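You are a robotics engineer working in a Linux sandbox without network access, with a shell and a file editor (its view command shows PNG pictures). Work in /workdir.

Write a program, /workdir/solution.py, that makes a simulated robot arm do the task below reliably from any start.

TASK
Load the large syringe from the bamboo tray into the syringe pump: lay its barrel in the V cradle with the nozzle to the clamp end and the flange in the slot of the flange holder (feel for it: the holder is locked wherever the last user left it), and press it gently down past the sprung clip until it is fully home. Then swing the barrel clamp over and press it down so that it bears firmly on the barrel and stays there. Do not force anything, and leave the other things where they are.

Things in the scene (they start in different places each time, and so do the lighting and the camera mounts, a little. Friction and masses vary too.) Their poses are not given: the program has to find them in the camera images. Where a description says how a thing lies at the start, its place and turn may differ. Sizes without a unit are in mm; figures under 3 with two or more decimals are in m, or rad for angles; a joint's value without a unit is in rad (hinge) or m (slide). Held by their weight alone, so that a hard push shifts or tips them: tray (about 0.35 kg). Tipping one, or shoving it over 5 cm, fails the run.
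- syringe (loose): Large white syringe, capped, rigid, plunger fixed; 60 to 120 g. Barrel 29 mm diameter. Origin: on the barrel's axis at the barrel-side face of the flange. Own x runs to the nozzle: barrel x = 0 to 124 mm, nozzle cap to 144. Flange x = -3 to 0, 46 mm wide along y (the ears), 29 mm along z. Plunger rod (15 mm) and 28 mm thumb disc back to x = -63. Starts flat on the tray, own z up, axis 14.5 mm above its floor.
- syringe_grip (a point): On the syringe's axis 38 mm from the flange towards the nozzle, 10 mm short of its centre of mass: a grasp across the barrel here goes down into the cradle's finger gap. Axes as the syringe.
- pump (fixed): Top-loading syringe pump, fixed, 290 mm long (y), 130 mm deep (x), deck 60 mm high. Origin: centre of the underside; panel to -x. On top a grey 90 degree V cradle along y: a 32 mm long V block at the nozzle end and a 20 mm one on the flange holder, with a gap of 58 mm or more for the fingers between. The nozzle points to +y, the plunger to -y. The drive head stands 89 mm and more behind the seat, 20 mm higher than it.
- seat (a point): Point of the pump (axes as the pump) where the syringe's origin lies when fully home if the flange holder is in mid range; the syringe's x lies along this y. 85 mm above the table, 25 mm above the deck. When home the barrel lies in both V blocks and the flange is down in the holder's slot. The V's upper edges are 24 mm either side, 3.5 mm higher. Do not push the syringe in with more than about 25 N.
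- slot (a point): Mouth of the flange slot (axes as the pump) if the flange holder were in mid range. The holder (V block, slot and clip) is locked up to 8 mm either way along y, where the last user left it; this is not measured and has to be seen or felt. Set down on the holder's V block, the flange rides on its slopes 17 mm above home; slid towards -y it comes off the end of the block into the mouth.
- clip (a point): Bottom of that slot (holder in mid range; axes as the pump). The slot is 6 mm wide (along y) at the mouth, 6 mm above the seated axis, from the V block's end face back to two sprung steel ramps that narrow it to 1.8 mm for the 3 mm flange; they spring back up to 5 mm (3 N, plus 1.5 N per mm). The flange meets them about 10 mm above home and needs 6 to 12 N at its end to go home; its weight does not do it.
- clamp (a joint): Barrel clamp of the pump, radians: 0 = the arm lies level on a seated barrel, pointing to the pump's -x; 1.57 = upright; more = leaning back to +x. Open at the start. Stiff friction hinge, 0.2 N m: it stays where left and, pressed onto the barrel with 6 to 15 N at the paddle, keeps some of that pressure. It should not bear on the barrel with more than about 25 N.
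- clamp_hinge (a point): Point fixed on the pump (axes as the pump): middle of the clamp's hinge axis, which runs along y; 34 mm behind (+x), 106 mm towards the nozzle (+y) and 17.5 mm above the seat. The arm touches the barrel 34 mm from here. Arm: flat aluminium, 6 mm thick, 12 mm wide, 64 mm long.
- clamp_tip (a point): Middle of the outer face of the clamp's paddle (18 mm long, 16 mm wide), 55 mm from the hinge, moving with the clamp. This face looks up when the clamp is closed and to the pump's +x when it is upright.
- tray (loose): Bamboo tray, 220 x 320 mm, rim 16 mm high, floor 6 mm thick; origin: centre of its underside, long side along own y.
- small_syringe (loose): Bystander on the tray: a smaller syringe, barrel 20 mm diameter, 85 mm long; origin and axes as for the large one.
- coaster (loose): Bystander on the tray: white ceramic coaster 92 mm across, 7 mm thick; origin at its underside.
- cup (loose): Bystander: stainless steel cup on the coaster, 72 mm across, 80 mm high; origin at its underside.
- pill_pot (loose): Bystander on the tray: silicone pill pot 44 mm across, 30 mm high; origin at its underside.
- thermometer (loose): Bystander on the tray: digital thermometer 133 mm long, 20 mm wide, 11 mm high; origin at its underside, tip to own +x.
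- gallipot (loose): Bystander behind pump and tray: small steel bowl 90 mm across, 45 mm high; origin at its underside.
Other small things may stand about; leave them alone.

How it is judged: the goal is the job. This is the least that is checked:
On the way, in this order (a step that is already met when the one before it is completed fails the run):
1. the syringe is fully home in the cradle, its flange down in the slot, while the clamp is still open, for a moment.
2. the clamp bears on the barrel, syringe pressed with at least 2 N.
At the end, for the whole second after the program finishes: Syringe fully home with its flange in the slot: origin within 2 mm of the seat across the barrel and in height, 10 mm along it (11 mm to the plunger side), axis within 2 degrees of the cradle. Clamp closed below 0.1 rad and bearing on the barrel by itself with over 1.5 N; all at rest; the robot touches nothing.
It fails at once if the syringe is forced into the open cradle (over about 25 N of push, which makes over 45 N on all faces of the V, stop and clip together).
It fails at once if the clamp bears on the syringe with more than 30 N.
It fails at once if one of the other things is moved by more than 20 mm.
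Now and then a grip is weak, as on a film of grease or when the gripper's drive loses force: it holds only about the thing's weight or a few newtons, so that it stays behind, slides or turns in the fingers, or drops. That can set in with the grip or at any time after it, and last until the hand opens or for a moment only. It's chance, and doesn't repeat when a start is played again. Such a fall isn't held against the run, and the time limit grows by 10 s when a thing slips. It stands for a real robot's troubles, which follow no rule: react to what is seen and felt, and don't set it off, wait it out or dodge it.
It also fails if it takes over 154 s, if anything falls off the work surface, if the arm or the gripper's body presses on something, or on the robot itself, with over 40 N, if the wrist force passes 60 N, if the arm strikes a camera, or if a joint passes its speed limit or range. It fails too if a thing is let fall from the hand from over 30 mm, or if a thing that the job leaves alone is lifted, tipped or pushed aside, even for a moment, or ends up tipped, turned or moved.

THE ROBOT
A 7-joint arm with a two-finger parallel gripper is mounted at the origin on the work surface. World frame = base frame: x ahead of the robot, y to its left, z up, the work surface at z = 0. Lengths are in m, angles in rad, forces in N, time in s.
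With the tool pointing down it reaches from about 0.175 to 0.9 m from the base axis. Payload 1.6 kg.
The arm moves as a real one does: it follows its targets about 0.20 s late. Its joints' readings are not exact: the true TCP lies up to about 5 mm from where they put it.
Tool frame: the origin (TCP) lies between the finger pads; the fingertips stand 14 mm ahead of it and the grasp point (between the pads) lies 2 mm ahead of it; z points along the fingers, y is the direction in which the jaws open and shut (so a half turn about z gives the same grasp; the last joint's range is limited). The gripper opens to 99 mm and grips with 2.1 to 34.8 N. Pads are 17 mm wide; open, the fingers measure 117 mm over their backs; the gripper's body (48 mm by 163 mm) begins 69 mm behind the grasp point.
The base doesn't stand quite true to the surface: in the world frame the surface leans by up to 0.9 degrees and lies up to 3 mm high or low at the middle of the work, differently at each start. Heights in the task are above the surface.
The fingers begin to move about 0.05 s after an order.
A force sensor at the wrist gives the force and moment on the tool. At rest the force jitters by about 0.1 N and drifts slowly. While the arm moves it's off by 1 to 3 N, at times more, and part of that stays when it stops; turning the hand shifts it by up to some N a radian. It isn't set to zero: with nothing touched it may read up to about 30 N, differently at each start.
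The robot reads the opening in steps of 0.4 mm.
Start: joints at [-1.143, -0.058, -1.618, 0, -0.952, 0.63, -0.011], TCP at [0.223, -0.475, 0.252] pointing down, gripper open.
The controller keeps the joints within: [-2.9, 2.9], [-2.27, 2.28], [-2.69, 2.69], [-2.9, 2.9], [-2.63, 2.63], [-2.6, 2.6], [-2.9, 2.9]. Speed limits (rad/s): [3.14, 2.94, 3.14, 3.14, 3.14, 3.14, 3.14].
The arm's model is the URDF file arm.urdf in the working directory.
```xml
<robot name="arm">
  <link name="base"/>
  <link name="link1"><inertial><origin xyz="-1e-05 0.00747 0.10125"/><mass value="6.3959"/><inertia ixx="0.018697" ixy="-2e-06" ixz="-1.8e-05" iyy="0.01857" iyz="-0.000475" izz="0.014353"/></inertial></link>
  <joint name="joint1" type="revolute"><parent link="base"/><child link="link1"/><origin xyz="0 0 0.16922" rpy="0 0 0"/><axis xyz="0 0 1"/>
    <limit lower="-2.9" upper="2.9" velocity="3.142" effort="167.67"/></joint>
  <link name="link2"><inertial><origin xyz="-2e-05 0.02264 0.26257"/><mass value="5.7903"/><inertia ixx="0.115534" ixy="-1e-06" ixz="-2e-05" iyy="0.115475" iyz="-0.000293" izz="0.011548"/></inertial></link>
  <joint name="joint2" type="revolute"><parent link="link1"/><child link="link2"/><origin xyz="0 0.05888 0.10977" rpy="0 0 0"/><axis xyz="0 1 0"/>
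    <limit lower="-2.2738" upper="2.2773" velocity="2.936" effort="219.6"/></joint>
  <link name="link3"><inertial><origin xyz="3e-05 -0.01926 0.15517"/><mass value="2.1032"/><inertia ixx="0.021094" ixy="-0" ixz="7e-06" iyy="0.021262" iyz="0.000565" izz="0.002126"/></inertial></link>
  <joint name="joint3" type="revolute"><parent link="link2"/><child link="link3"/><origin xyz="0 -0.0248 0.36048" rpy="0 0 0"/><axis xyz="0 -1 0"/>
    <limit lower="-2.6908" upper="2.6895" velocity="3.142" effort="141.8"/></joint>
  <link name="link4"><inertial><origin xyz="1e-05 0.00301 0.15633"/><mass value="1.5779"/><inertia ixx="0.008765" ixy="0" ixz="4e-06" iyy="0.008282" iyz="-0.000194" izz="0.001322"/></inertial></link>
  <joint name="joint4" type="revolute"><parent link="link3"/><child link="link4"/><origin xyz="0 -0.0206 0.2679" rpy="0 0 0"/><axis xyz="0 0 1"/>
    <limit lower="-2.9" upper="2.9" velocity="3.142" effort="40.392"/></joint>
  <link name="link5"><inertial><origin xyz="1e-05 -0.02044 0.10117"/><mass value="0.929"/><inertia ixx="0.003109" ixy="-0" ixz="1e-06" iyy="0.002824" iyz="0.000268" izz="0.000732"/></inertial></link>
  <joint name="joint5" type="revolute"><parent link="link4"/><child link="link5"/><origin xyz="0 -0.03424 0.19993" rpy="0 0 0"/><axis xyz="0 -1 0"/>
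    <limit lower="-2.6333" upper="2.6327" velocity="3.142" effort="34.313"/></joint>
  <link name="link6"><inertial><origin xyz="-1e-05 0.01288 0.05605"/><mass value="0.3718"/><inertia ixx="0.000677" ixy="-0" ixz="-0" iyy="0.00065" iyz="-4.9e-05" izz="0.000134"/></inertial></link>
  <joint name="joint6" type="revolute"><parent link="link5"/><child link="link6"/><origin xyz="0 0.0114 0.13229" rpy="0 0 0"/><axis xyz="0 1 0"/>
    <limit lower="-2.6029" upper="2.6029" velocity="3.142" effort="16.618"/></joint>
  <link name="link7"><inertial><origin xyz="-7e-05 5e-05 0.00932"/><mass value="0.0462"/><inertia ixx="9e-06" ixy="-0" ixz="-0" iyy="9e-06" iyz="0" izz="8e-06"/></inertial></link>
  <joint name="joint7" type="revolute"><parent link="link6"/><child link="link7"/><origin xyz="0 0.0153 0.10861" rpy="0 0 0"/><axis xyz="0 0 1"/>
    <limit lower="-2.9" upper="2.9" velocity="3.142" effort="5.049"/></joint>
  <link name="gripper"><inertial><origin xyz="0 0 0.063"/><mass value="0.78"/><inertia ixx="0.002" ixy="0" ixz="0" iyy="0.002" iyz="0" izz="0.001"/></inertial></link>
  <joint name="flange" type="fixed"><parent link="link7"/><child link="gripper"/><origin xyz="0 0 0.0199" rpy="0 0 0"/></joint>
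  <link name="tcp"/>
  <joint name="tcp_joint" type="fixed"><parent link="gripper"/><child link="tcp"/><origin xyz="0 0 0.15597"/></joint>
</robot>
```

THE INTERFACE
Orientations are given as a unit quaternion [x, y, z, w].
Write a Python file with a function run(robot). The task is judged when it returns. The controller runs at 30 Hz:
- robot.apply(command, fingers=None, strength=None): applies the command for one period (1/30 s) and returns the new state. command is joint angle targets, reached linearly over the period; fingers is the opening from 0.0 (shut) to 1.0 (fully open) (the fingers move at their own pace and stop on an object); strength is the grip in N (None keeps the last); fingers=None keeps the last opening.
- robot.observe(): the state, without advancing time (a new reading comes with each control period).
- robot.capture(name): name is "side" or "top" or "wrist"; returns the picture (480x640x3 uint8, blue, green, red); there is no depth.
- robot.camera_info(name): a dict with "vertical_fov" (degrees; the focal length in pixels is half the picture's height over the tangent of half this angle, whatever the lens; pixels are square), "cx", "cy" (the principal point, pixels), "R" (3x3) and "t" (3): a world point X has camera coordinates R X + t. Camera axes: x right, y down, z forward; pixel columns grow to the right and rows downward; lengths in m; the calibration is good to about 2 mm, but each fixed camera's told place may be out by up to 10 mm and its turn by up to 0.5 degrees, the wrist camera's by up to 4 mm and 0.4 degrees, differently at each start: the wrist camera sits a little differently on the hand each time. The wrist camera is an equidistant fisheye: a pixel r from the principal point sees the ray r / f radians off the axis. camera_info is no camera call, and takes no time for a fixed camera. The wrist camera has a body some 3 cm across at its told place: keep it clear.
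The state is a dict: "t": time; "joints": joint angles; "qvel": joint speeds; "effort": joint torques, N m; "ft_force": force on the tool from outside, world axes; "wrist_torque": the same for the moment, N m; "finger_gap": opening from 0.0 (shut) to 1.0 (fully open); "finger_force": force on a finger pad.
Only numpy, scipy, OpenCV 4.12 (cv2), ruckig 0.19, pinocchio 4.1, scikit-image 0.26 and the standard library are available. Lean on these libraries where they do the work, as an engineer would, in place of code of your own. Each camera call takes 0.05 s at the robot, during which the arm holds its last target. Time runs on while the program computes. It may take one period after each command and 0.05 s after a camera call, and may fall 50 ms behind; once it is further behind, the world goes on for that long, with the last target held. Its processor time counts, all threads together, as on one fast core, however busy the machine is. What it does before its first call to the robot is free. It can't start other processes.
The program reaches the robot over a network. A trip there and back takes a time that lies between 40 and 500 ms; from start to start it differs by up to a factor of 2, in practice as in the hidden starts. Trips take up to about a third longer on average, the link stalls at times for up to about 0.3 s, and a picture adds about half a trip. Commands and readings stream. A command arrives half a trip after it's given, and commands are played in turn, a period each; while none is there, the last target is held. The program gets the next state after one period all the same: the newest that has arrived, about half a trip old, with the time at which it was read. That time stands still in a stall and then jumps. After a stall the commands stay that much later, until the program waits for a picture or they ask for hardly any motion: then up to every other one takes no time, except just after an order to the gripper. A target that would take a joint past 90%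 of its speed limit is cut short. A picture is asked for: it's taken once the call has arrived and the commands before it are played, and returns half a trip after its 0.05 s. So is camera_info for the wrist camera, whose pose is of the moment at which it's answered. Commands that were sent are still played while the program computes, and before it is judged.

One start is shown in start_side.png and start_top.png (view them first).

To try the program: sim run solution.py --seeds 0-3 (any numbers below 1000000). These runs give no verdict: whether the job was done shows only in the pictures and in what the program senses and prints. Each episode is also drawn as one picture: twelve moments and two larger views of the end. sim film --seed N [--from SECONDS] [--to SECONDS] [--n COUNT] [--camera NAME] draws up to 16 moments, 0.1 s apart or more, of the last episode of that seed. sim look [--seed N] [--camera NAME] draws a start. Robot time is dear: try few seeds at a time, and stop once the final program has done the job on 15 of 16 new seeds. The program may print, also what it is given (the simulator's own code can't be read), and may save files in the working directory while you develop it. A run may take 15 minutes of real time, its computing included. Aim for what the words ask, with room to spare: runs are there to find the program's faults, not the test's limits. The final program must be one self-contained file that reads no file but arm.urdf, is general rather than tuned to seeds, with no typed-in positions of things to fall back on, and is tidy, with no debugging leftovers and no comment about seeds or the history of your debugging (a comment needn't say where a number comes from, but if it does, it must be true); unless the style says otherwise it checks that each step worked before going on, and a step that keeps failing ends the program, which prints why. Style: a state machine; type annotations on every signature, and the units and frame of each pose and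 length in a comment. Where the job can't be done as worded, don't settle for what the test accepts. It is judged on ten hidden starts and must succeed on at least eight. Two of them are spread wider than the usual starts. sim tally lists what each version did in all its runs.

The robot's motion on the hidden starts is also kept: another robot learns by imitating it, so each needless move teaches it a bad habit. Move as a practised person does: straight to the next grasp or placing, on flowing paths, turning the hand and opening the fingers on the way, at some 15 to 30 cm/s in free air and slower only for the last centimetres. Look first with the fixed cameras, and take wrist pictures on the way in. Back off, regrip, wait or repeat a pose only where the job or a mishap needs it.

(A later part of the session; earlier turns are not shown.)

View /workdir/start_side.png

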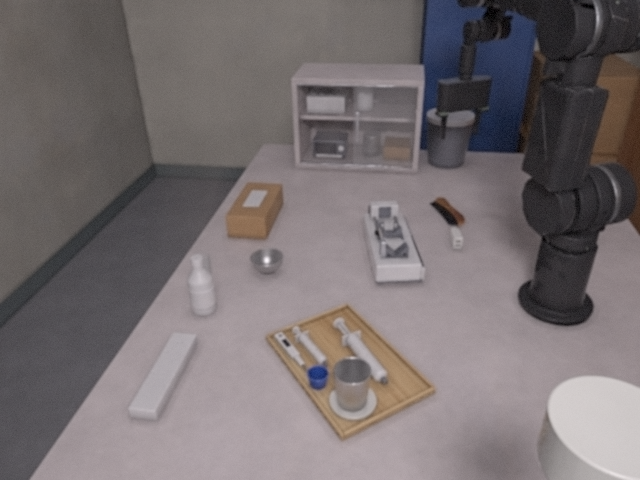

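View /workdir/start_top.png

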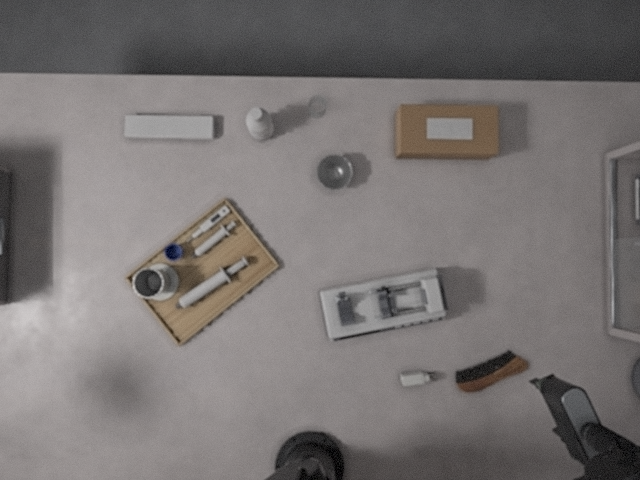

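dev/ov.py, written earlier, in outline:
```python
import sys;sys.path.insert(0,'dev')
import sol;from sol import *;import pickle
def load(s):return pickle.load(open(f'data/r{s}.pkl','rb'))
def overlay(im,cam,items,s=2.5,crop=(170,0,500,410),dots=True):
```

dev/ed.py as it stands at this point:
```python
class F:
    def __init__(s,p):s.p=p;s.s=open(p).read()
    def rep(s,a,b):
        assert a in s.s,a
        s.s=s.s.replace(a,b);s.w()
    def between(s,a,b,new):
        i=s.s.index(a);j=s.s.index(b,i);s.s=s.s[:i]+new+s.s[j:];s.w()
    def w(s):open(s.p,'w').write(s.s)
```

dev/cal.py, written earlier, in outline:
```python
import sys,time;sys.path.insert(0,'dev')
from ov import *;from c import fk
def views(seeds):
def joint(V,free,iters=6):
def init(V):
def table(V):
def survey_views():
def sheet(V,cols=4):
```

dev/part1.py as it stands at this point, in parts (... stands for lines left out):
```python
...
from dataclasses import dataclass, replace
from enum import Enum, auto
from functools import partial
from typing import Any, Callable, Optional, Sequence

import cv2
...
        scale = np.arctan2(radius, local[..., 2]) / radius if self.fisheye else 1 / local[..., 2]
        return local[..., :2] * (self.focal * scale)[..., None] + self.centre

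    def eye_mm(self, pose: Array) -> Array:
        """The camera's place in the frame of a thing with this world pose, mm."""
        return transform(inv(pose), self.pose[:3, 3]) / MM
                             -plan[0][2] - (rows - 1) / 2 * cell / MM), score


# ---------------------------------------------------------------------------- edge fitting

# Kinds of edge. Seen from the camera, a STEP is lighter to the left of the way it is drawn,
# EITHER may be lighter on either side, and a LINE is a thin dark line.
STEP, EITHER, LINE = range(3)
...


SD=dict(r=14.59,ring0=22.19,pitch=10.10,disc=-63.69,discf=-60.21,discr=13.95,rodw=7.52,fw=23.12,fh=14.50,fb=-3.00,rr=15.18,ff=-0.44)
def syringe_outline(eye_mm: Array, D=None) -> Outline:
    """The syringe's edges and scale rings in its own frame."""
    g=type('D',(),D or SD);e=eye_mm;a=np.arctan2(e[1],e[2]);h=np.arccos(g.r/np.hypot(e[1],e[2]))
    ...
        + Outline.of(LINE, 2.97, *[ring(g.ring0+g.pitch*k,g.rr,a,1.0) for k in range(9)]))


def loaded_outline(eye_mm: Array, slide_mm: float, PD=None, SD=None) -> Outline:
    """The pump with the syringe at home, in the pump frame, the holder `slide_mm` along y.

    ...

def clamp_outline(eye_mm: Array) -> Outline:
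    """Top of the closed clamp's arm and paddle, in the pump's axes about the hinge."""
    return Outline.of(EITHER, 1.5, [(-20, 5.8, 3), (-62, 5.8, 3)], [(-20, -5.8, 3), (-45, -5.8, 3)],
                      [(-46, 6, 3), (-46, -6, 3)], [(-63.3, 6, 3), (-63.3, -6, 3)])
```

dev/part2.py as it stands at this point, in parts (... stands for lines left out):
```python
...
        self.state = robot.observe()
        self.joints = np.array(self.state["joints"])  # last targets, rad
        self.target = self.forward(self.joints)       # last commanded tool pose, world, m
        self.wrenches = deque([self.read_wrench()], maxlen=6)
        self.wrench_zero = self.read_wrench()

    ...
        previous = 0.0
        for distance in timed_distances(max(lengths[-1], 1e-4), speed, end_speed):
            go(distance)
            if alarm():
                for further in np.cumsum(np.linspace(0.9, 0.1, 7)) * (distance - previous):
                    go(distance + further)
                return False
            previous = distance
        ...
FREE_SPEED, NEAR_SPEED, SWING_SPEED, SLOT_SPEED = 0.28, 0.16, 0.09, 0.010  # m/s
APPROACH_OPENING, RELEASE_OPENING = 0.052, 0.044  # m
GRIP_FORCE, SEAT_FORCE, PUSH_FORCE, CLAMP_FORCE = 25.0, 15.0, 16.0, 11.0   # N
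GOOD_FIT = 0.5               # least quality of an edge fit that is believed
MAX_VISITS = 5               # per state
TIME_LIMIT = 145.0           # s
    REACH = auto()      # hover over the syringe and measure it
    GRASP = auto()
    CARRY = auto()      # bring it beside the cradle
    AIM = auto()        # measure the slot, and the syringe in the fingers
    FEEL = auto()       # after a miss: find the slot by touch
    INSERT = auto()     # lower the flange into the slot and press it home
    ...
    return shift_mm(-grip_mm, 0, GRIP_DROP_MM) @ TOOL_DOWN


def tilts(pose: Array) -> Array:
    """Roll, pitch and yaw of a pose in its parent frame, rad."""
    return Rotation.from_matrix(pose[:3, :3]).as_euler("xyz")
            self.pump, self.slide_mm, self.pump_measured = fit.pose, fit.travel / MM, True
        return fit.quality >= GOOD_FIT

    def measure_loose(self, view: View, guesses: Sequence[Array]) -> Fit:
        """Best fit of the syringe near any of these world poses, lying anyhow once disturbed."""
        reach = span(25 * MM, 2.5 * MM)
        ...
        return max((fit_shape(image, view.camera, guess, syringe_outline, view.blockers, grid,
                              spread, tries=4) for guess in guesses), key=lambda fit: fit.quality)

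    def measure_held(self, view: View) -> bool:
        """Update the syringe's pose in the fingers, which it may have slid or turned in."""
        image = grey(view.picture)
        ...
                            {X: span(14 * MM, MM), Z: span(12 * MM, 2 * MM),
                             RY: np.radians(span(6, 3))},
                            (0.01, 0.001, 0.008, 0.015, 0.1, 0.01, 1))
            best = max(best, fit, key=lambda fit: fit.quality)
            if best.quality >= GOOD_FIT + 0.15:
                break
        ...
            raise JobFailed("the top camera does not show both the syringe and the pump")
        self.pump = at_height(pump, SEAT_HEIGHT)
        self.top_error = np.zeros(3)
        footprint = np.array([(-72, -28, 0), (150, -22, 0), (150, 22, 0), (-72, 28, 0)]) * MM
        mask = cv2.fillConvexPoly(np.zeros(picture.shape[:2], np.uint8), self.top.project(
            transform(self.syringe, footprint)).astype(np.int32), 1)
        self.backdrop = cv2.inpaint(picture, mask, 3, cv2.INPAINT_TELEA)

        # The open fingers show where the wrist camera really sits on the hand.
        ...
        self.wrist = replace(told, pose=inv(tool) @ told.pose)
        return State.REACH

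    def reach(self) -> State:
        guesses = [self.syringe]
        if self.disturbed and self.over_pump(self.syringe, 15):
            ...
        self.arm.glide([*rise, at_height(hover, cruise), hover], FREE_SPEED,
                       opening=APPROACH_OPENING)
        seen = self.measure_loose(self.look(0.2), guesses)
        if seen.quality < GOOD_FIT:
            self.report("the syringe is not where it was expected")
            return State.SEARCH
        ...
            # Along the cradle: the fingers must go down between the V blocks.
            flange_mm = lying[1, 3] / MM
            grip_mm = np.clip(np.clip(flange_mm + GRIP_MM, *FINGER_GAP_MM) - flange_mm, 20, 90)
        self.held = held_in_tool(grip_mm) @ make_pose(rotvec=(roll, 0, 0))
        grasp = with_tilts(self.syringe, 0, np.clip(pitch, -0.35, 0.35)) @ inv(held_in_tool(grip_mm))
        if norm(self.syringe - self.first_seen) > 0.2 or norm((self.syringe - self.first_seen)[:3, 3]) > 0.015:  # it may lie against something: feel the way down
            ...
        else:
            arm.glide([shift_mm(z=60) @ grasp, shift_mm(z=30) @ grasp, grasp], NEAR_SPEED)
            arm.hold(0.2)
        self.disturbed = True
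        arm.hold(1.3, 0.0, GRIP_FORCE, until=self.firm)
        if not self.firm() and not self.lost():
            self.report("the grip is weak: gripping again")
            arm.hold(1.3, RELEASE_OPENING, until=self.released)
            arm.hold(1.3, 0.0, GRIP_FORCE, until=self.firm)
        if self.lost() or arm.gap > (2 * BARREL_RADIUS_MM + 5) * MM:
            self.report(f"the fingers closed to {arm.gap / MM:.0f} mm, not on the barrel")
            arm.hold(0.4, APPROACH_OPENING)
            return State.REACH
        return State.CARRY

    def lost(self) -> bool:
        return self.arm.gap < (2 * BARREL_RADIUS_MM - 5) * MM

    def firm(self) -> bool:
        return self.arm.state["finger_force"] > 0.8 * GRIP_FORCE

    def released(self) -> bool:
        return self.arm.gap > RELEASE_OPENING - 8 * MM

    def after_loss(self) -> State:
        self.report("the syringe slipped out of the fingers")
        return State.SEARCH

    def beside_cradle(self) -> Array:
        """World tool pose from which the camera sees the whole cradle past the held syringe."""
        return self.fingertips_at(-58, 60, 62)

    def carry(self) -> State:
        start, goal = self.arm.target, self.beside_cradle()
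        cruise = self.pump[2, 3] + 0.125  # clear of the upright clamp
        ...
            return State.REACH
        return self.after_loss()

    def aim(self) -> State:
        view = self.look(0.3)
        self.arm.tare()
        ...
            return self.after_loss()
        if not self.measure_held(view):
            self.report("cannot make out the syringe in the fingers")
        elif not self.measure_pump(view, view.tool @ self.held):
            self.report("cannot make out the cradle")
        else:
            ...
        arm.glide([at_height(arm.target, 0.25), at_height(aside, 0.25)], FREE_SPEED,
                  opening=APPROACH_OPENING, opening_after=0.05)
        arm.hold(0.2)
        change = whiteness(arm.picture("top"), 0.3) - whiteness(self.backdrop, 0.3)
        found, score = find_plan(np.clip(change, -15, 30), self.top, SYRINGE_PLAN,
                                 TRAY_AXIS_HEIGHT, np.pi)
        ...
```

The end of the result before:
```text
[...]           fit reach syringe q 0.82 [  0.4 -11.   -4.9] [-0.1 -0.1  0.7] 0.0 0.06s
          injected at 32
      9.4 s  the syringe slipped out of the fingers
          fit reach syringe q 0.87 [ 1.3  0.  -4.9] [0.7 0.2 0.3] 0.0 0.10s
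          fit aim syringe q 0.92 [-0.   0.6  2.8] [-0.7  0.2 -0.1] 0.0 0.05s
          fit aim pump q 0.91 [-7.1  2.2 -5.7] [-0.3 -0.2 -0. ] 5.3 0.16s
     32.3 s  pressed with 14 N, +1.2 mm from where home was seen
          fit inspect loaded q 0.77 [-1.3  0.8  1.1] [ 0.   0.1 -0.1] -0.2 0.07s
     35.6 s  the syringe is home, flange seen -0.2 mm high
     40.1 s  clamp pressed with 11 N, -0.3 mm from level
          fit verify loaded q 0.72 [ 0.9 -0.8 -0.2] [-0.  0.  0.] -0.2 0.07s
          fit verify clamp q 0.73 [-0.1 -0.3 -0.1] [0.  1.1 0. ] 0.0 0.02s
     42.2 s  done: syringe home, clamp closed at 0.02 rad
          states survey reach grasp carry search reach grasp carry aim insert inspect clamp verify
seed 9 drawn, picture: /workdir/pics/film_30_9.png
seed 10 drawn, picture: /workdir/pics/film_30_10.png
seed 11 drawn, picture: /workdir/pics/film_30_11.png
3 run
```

```bash
cd /workdir; python - <<'E'
import sys;sys.path.insert(0,'dev')
from ov import *
rows=[]
for s in (9,10,11):
    d=load(s);T=[p[1] for p in d['pics'] if p[0]=='top'];k=[i for i,p in enumerate(d['pics']) if p[0]=='top'][1]
    ch=whiteness(T[1],.3)-whiteness(T[0],.3)
    rows.append(np.hstack([T[1],cv2.cvtColor(np.clip(128+3*ch,0,255).astype('u1'),8),d['pics'][k+1][1]]))
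cv2.imwrite('dev/m.png',np.vstack(rows))
E
```

View /workdir/dev/m.png

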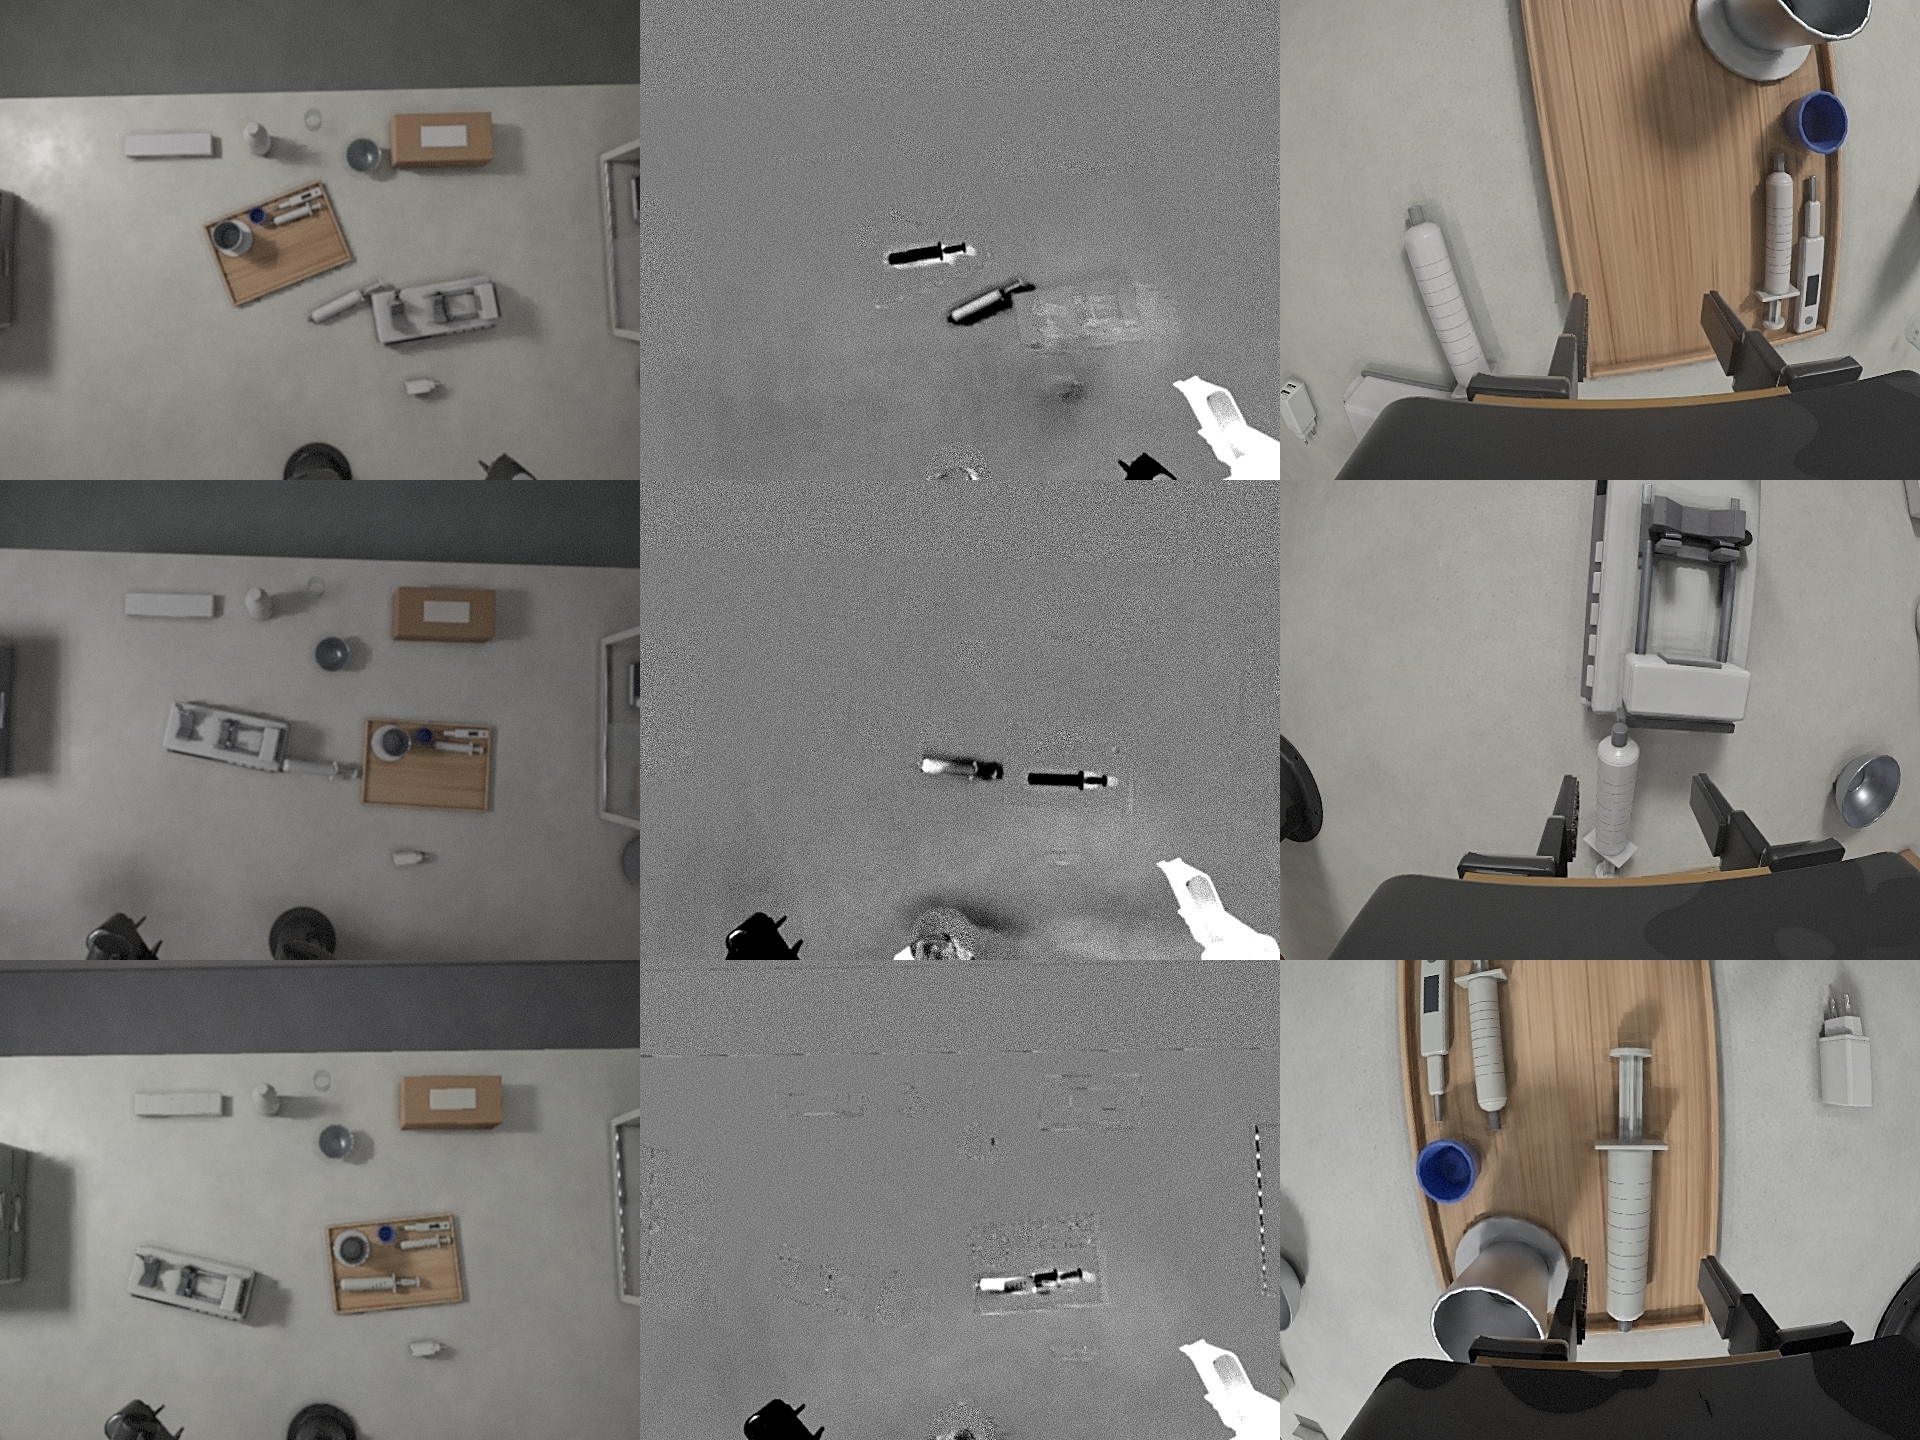

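```bash
cd /workdir; python - <<'E'
import sys,re;sys.path.insert(0,'dev')
from ed import F
f=F('dev/part1.py')
f.between("def syringe_outline","def loaded_outline",'''def box_edges(box: Box, eye_mm: Array) -> list[Array]:
    """The edges of a box that border a face turned to the eye, all in mm."""
    limits, edges = np.reshape(box, (3, 2)), []
    facing = np.c_[eye_mm < limits[:, 0], eye_mm > limits[:, 1]]
    for along, first, second in ((0, 1, 2), (1, 2, 0), (2, 0, 1)):
        for i, j in np.ndindex(2, 2):
            if facing[first, i] or facing[second, j]:
                edge = np.empty((2, 3))
                edge[:, along], edge[:, first] = limits[along], limits[first, i]
                edge[:, second] = limits[second, j]
                edges.append(edge)
    return edges


def syringe_outline(eye_mm: Array, D=None) -> Outline:
    """The syringe's edges and scale rings in its own frame."""
    g=type('D',(),D or SD)
    facing = np.arctan2(eye_mm[1], eye_mm[2])
    grazing = np.arccos(min(1, g.r / np.hypot(eye_mm[1], eye_mm[2])))
    sides = np.stack([ring(x, g.r, facing, grazing)[[0, -1]] for x in (8, 118)], axis=1)
    rib = round(facing / (np.pi / 2)) * np.pi / 2  # the rod is a cross: its widest rib shows
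    ribs = np.stack([ring(x, g.rodw + .04, rib, 1.47)[[0, -1]] for x in (-10, -56)], axis=1)
    flange = Outline.of(EITHER, 1.97, *box_edges((g.fb, g.ff, -g.fw, g.fw, -g.fh, g.fh), eye_mm))
    flange = flange.where(~behind(flange.points, eye_mm * MM, [(np.eye(4), [
        (1, 124, -14, 14, -14, 14), (-60, -4, -8, 8, -8, 8)])]))
    return (Outline.of(EITHER, 2.97, *sides, *ribs) + flange
            + Outline.of(EITHER, 1.97, ring(g.disc, g.discr, facing, 1.2), ring(g.discf, g.discr, facing, 1.2))
            + Outline.of(LINE, 2.97, *[ring(g.ring0 + g.pitch * k, g.rr, facing, 1.0) for k in range(9)]))


''')
f.rep('''

# ---------------------------------------------------------------------------- edge fitting''','''

def find_change(picture: Array, backdrop: Array, painted: Array) -> Optional[tuple[Array, Array]]:
    """Pixels of the two ends of the largest new thing in a top picture, the arm apart.

    Where `painted` is set the backdrop is made up, and only what is much whiter counts.
    """
    change = whiteness(picture, 0.3) - whiteness(backdrop, 0.3)
    fine, broad = cv2.GaussianBlur(change, (0, 0), 1.5), cv2.GaussianBlur(change, (0, 0), 10)
    new = np.where(painted, fine > 35, (np.abs(fine - broad) > 7) & (np.abs(fine) > 7))
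    for view in (grey(picture), grey(backdrop)):
        dark = (cv2.blur(view, (3, 3)) < 0.45 * np.median(view)).astype(np.uint8)
        arm = cv2.morphologyEx(dark, cv2.MORPH_OPEN, np.ones((17, 17)))
        new &= cv2.dilate(arm, np.ones((61, 61))) == 0
    new = cv2.morphologyEx(new.astype(np.uint8), cv2.MORPH_CLOSE, np.ones((13, 13)))
    count, labels, stats, _ = cv2.connectedComponentsWithStats(new)
    if count < 2 or stats[1:, cv2.CC_STAT_AREA].max() < 150:
        return None
    pixels = np.argwhere(labels == 1 + stats[1:, cv2.CC_STAT_AREA].argmax())[:, ::-1]
    middle = pixels.mean(axis=0)
    axis = np.linalg.eigh(np.cov(pixels.T))[1][:, 1]
    reach = (pixels - middle) @ axis
    return middle + reach.min() * axis, middle + reach.max() * axis


# ---------------------------------------------------------------------------- edge fitting''')
f.rep('''    def eye_mm(self''','''    def point_at(self, pixel: Array, height: float) -> Array:
        """World point (m) that a pinhole camera's pixel sees at world z = height (m)."""
        ray = self.pose[:3, :3] @ np.r_[(pixel - self.centre) / self.focal, 1]
        return self.pose[:3, 3] + ray * (height - self.pose[2, 3]) / ray[2]

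    def eye_mm(self''')
f.rep("[(-20, 5.8, 3), (-62, 5.8, 3)], [(-20, -5.8, 3), (-45, -5.8, 3)],\n                      [(-46, 6, 3), (-46, -6, 3)], [(-63.3, 6, 3), (-63.3, -6, 3)]","[(-20, 6, 3), (-62, 6, 3)], [(-20, -6, 3), (-45, -6, 3)],\n                      [(-46.5, 6, 3), (-46.5, -6, 3)], [(-63.8, 6, 3), (-63.8, -6, 3)]")
f=F('dev/part2.py')
f.between("    def measure_loose","    def measure_held",'''    def measure_lying(self, view: View) -> Fit:
        """Fit the syringe near where it is thought to lie; once disturbed, at any roll."""
        image = whiteness(view.picture, 0.3)
        if not self.disturbed:
            reach = span(25 * MM, 2.5 * MM)
            return fit_shape(image, view.camera, self.syringe, syringe_outline, view.blockers,
                             {X: reach, Y: reach, Z: span(6 * MM, 6 * MM), RZ: np.radians(span(4, 2))},
                             (0.02, 0.02, 0.006, 0.012, 0.012, 0.1, 1), tries=4)
        reach, pitch = span(14 * MM, 2 * MM), tilts(self.syringe)[1]
        grid = {X: reach, Y: reach, Z: span(6 * MM, 6 * MM), RY: np.radians(span(4, 4)),
                RZ: np.radians(span(6, 2))}
        return best_of(fit_shape(image, view.camera, with_tilts(self.syringe, roll, pitch),
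                                 syringe_outline, view.blockers, grid,
                                 (0.02, 0.02, 0.01, 0.2, 0.1, 0.1, 1), tries=2)
                       for roll in np.radians([0, 30, -30, 60, -60, 90]))

''')
f.rep("def tilts(","def best_of(fits: Iterable[Fit]) -> Fit:\n    return max(fits, key=lambda fit: fit.quality)\n\n\ndef tilts(")
f.rep("best = max(best, fit, key=lambda fit: fit.quality)","best = best_of([best, fit])")
f.rep('''        mask = cv2.fillConvexPoly(np.zeros(picture.shape[:2], np.uint8), self.top.project(''','''        self.painted = cv2.fillConvexPoly(np.zeros(picture.shape[:2], np.uint8), self.top.project(''')
f.rep("cv2.inpaint(picture, mask,","cv2.inpaint(picture, self.painted,")
f.rep("[(-72, -28, 0), (150, -22, 0), (150, 22, 0), (-72, 28, 0)]","[(-95, -40, 0), (160, -35, 0), (160, 35, 0), (-95, 40, 0)]")
f.between("    def reach(self)","        if seen.quality",'''    def travel(self, goal: Array) -> None:
        """Take the empty hand to a world pose, above everything on the table, opening on the way."""
        start = self.arm.target
        cruise = max(start[2, 3], goal[2, 3], self.pump[2, 3] + 0.13)
        if norm(goal[:2, 3] - start[:2, 3]) < 0.06 and norm(goal[:3, 0] - start[:3, 0]) < 0.5:
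            cruise = max(start[2, 3], goal[2, 3])
        corners = [at_height(end, cruise) for end in (start, goal) if end[2, 3] < cruise - 0.02]
        self.arm.glide([*corners, goal], FREE_SPEED, opening=APPROACH_OPENING)

    def hand_at(self, grip_mm: float) -> Array:
        """World tool pose that grasps the lying syringe so far from its flange."""
        pitch = tilts(self.syringe)[1]
        axis_point = self.syringe @ shift_mm(grip_mm)
        return with_tilts(axis_point, 0, np.clip(pitch, -MAX_LEAN, MAX_LEAN)) @ inv(held_in_tool(0))

    def reach(self) -> State:
        self.travel(self.hand_at(GRIP_MM) @ shift_mm(z=-95))
        seen = self.measure_lying(self.look(0.2))
''')
f.between("        self.held = held_in_tool(grip_mm)","        self.disturbed = True",'''        grasp = self.hand_at(grip_mm)
        self.held = inv(grasp) @ self.syringe
        self.held[:3, :3] = (TOOL_DOWN @ make_pose(rotvec=(0, pitch - np.clip(pitch, -MAX_LEAN, MAX_LEAN), 0)) @ make_pose(rotvec=(roll, 0, 0)))[:3, :3]
        approach = [grasp @ shift_mm(z=-60), grasp @ shift_mm(z=-30)]
        moved = inv(self.first_seen) @ self.syringe
        if norm(moved[:3, 3]) < 15 * MM and norm(tilts(moved)) < 0.15:
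            arm.glide([*approach, grasp], NEAR_SPEED)
            arm.hold(0.2)
        else:  # it may lie against something: feel the last of the way down
            arm.tare()
            arm.glide([*approach, shift_mm(z=12) @ grasp], NEAR_SPEED)
            arm.press(20.0, grasp[2, 3])
''')
f.rep("        return State.CARRY\n","        return State.CARRY if self.square() else State.LAY_DOWN\n")
f.rep("    def firm(self)",'''    def square(self) -> bool:
        """Whether the syringe lies level enough in the fingers to be loaded."""
        roll, pitch, _ = tilts(TOOL_DOWN @ self.held)
        return abs(roll) < MAX_ROLL and abs(pitch) < MAX_LEAN

    def firm(self)''')
f.between("    def carry(self)","    def aim(self)",'''    def transport(self, goal: Array, landing: Sequence[Array] = ()) -> Optional[State]:
        """Lift the syringe clear and carry it to a world tool pose. If it is lost on the way,
        the result is the state that recovers it."""
        start = self.arm.target
        cruise = self.pump[2, 3] + 0.125  # clear of the upright clamp
        path = [shift_mm(z=45) @ start] if start[2, 3] < cruise - 0.08 else []
        if self.arm.glide([*path, at_height(start, cruise), at_height(goal, cruise), *landing, goal],
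                          FREE_SPEED, alarm=self.lost):
            return None
        if norm(self.arm.alarm_pose[:3, 3] - start[:3, 3]) < 0.05:
            self.report("the syringe stayed behind")
            return State.REACH
        return self.after_loss()

    def carry(self) -> State:
        return self.transport(self.beside_cradle()) or State.AIM

    def lay_down(self) -> State:
        """Put a syringe that is held askew back on the tray, where it rolls onto its flat side."""
        arm = self.arm
        roll, pitch, _ = tilts(TOOL_DOWN @ self.held)
        if abs(np.tan(roll)) > np.tan(np.radians(75)):
            self.report("the syringe is held ears up")
        lean = np.clip(roll, -MAX_LEAN, MAX_LEAN)
        left = roll - lean
        rise_mm = 23 * abs(np.sin(left)) + 14.5 * (abs(np.cos(left)) - 1) + 30 * abs(np.sin(lean))
        goal = shift_mm(z=rise_mm + 2) @ self.first_seen @ make_pose(rotvec=(left, 0, 0)) @ inv(self.held)
        lost = self.transport(goal, [shift_mm(z=90) @ goal])
        if lost is not None:
            return lost
        arm.hold(0.2)
        arm.hold(1.5, APPROACH_OPENING, until=self.released)
        self.syringe = self.first_seen
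        return State.REACH

''')
f.rep("            if alarm():\n","            if alarm():\n                self.alarm_pose = self.pose\n")
f.rep("        self.wrenches = deque(","        self.alarm_pose = self.target                 # measured tool pose at the last alarm\n        self.wrenches = deque(")
f.rep('''        elif not self.measure_pump(''','''        elif not self.square():
            self.report("the syringe has turned in the fingers")
            return State.LAY_DOWN
        elif not self.measure_pump(''')
f.rep("    AIM = auto() ","    LAY_DOWN = auto()   # after a slip or drop: put it flat on the tray again\n    AIM = auto() ")
f.rep("GOOD_FIT = 0.5 ","MAX_LEAN, MAX_ROLL = 0.35, 0.2  # rad of the syringe's pitch and roll that the hand makes up for\nGOOD_FIT = 0.5 ")
f.between("        change = whiteness(arm.picture","\n\ndef run",'''        self.disturbed = True
        ends = find_change(arm.picture("top"), self.backdrop, self.painted)
        if ends is None:
            raise JobFailed("the dropped syringe is not to be seen from above")

        def lying(rise: float, pitch: float, flipped: bool) -> Array:
            """World pose along the change seen, its middle `rise` m above the table."""
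            height = self.first_seen[2, 3] - TRAY_AXIS_HEIGHT + rise
            tail, head = (self.top.point_at(end, height) + self.top_error for end in ends)
            along = (head - tail) * np.sign((head - tail) @ self.pump[:3, 1]) * (-1) ** flipped
            middle = make_pose((head + tail) / 2, (0, 0, np.arctan2(along[1], along[0])))
            return with_tilts(middle, 0, pitch) @ shift_mm(-40)

        # It lies flat, leans on something, or is on the pump. A wide wrist view tells which.
        ways = [(0.017, 0.0), (0.05, 0.35), (0.05, -0.35)]
        if self.over_pump(lying(SEAT_HEIGHT, 0, False), 15):
            ways += [(0.08, 0.0), (0.105, 0.0), (0.095, 0.3), (0.095, -0.3)]
        self.travel(shift_mm(z=140) @ lying(ways[-1][0], 0, False) @ inv(held_in_tool(75)))
        view = self.look(0.2)
        grid = {X: span(48 * MM, 3 * MM), Y: span(21 * MM, 3 * MM), Z: span(8 * MM, 8 * MM),
                RY: np.radians(span(7, 7)), RZ: np.radians(span(9, 3))}
        image = whiteness(view.picture, 0.3)
        seen = best_of(fit_shape(image, view.camera, lying(rise, pitch, flipped), syringe_outline,
                                 view.blockers, grid, (0.04, 0.02, 0.015, 0.2, 0.2, 0.2, 1))
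                       for rise, pitch in ways for flipped in (False, True))
        self.syringe = seen.pose
        return State.REACH
''')
f=F('dev/part1.py');f.rep("Callable, Optional","Callable, Iterable, Optional")
E
cat dev/part1.py dev/part2.py > dev/sol.py; cat > dev/t4.py <<'E'
from cal import *
rows=[]
for s in (9,10,11):
    d=load(s);T=[p[1] for p in d['pics'] if p[0]=='top'];top=Camera.from_info(d['notes'][0]['info_top'],False)
    S,_=find_plan(whiteness(T[0],.7),top,SYRINGE_PLAN,.0205,np.pi);m=cv2.fillConvexPoly(np.zeros((480,640),'u1'),top.project(transform(S,np.array([(-95, -40, 0), (160, -35, 0), (160, 35, 0), (-95, 40, 0)])*MM)).astype('i4'),1)
    b=cv2.inpaint(T[0],m,3,cv2.INPAINT_TELEA);e=find_change(T[1],b,m);im=T[1].copy();cv2.line(im,*[tuple(x.astype(int)) for x in e],(0,0,255));rows.append(np.vstack([b,im]))
cv2.imwrite('dev/m.png',np.hstack(rows))
V=[v for v in views([5,6,7,8,11]) if v['shape'][0]=='s'];init(V);table(V)
E
python dev/t4.py
```

View /workdir/dev/m.png

```text
5 reach syringe [-0.25  1.97 -2.3 ] [ 0.24 -0.61  0.05] 0.0 q 0.90 t 0.22
5 reach syringe [-0.43  2.03 -0.14] [-1.2  -0.28 -0.02] 0.0 q 0.94 t 0.55
5 aim syringe [-0.05  0.4   2.2 ] [ 0.34  0.38 -0.04] 0.0 q 0.87 t 0.22
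6 reach syringe [ 7.26  1.65 -0.94] [ 0.13  0.09 -0.31] 0.0 q 0.91 t 0.28
6 aim syringe [-0.77  0.34  1.35] [0.05 0.16 0.  ] 0.0 q 0.85 t 0.16
7 reach syringe [ 0.86 -2.14 -0.5 ] [-0.02 -0.53  0.33] 0.0 q 0.84 t 0.21
7 aim syringe [-0.87  0.45  1.49] [-0.32  0.05  0.08] 0.0 q 0.91 t 0.18
8 reach syringe [ 7.55  1.01 -2.88] [-0.06  0.3  -0.97] 0.0 q 0.89 t 0.24
8 aim syringe [-0.48  0.55  0.85] [0.32 0.03 0.08] 0.0 q 0.87 t 0.16
11 reach syringe [  0.08 -11.05  -3.89] [-0.12  0.27  0.67] 0.0 q 0.84 t 0.25
11 reach syringe [ 1.25 -0.01 -4.63] [0.58 0.28 0.35] 0.0 q 0.88 t 0.48
11 aim syringe [-0.06  0.55  2.82] [-0.56  0.2  -0.06] 0.0 q 0.93 t 0.19
```

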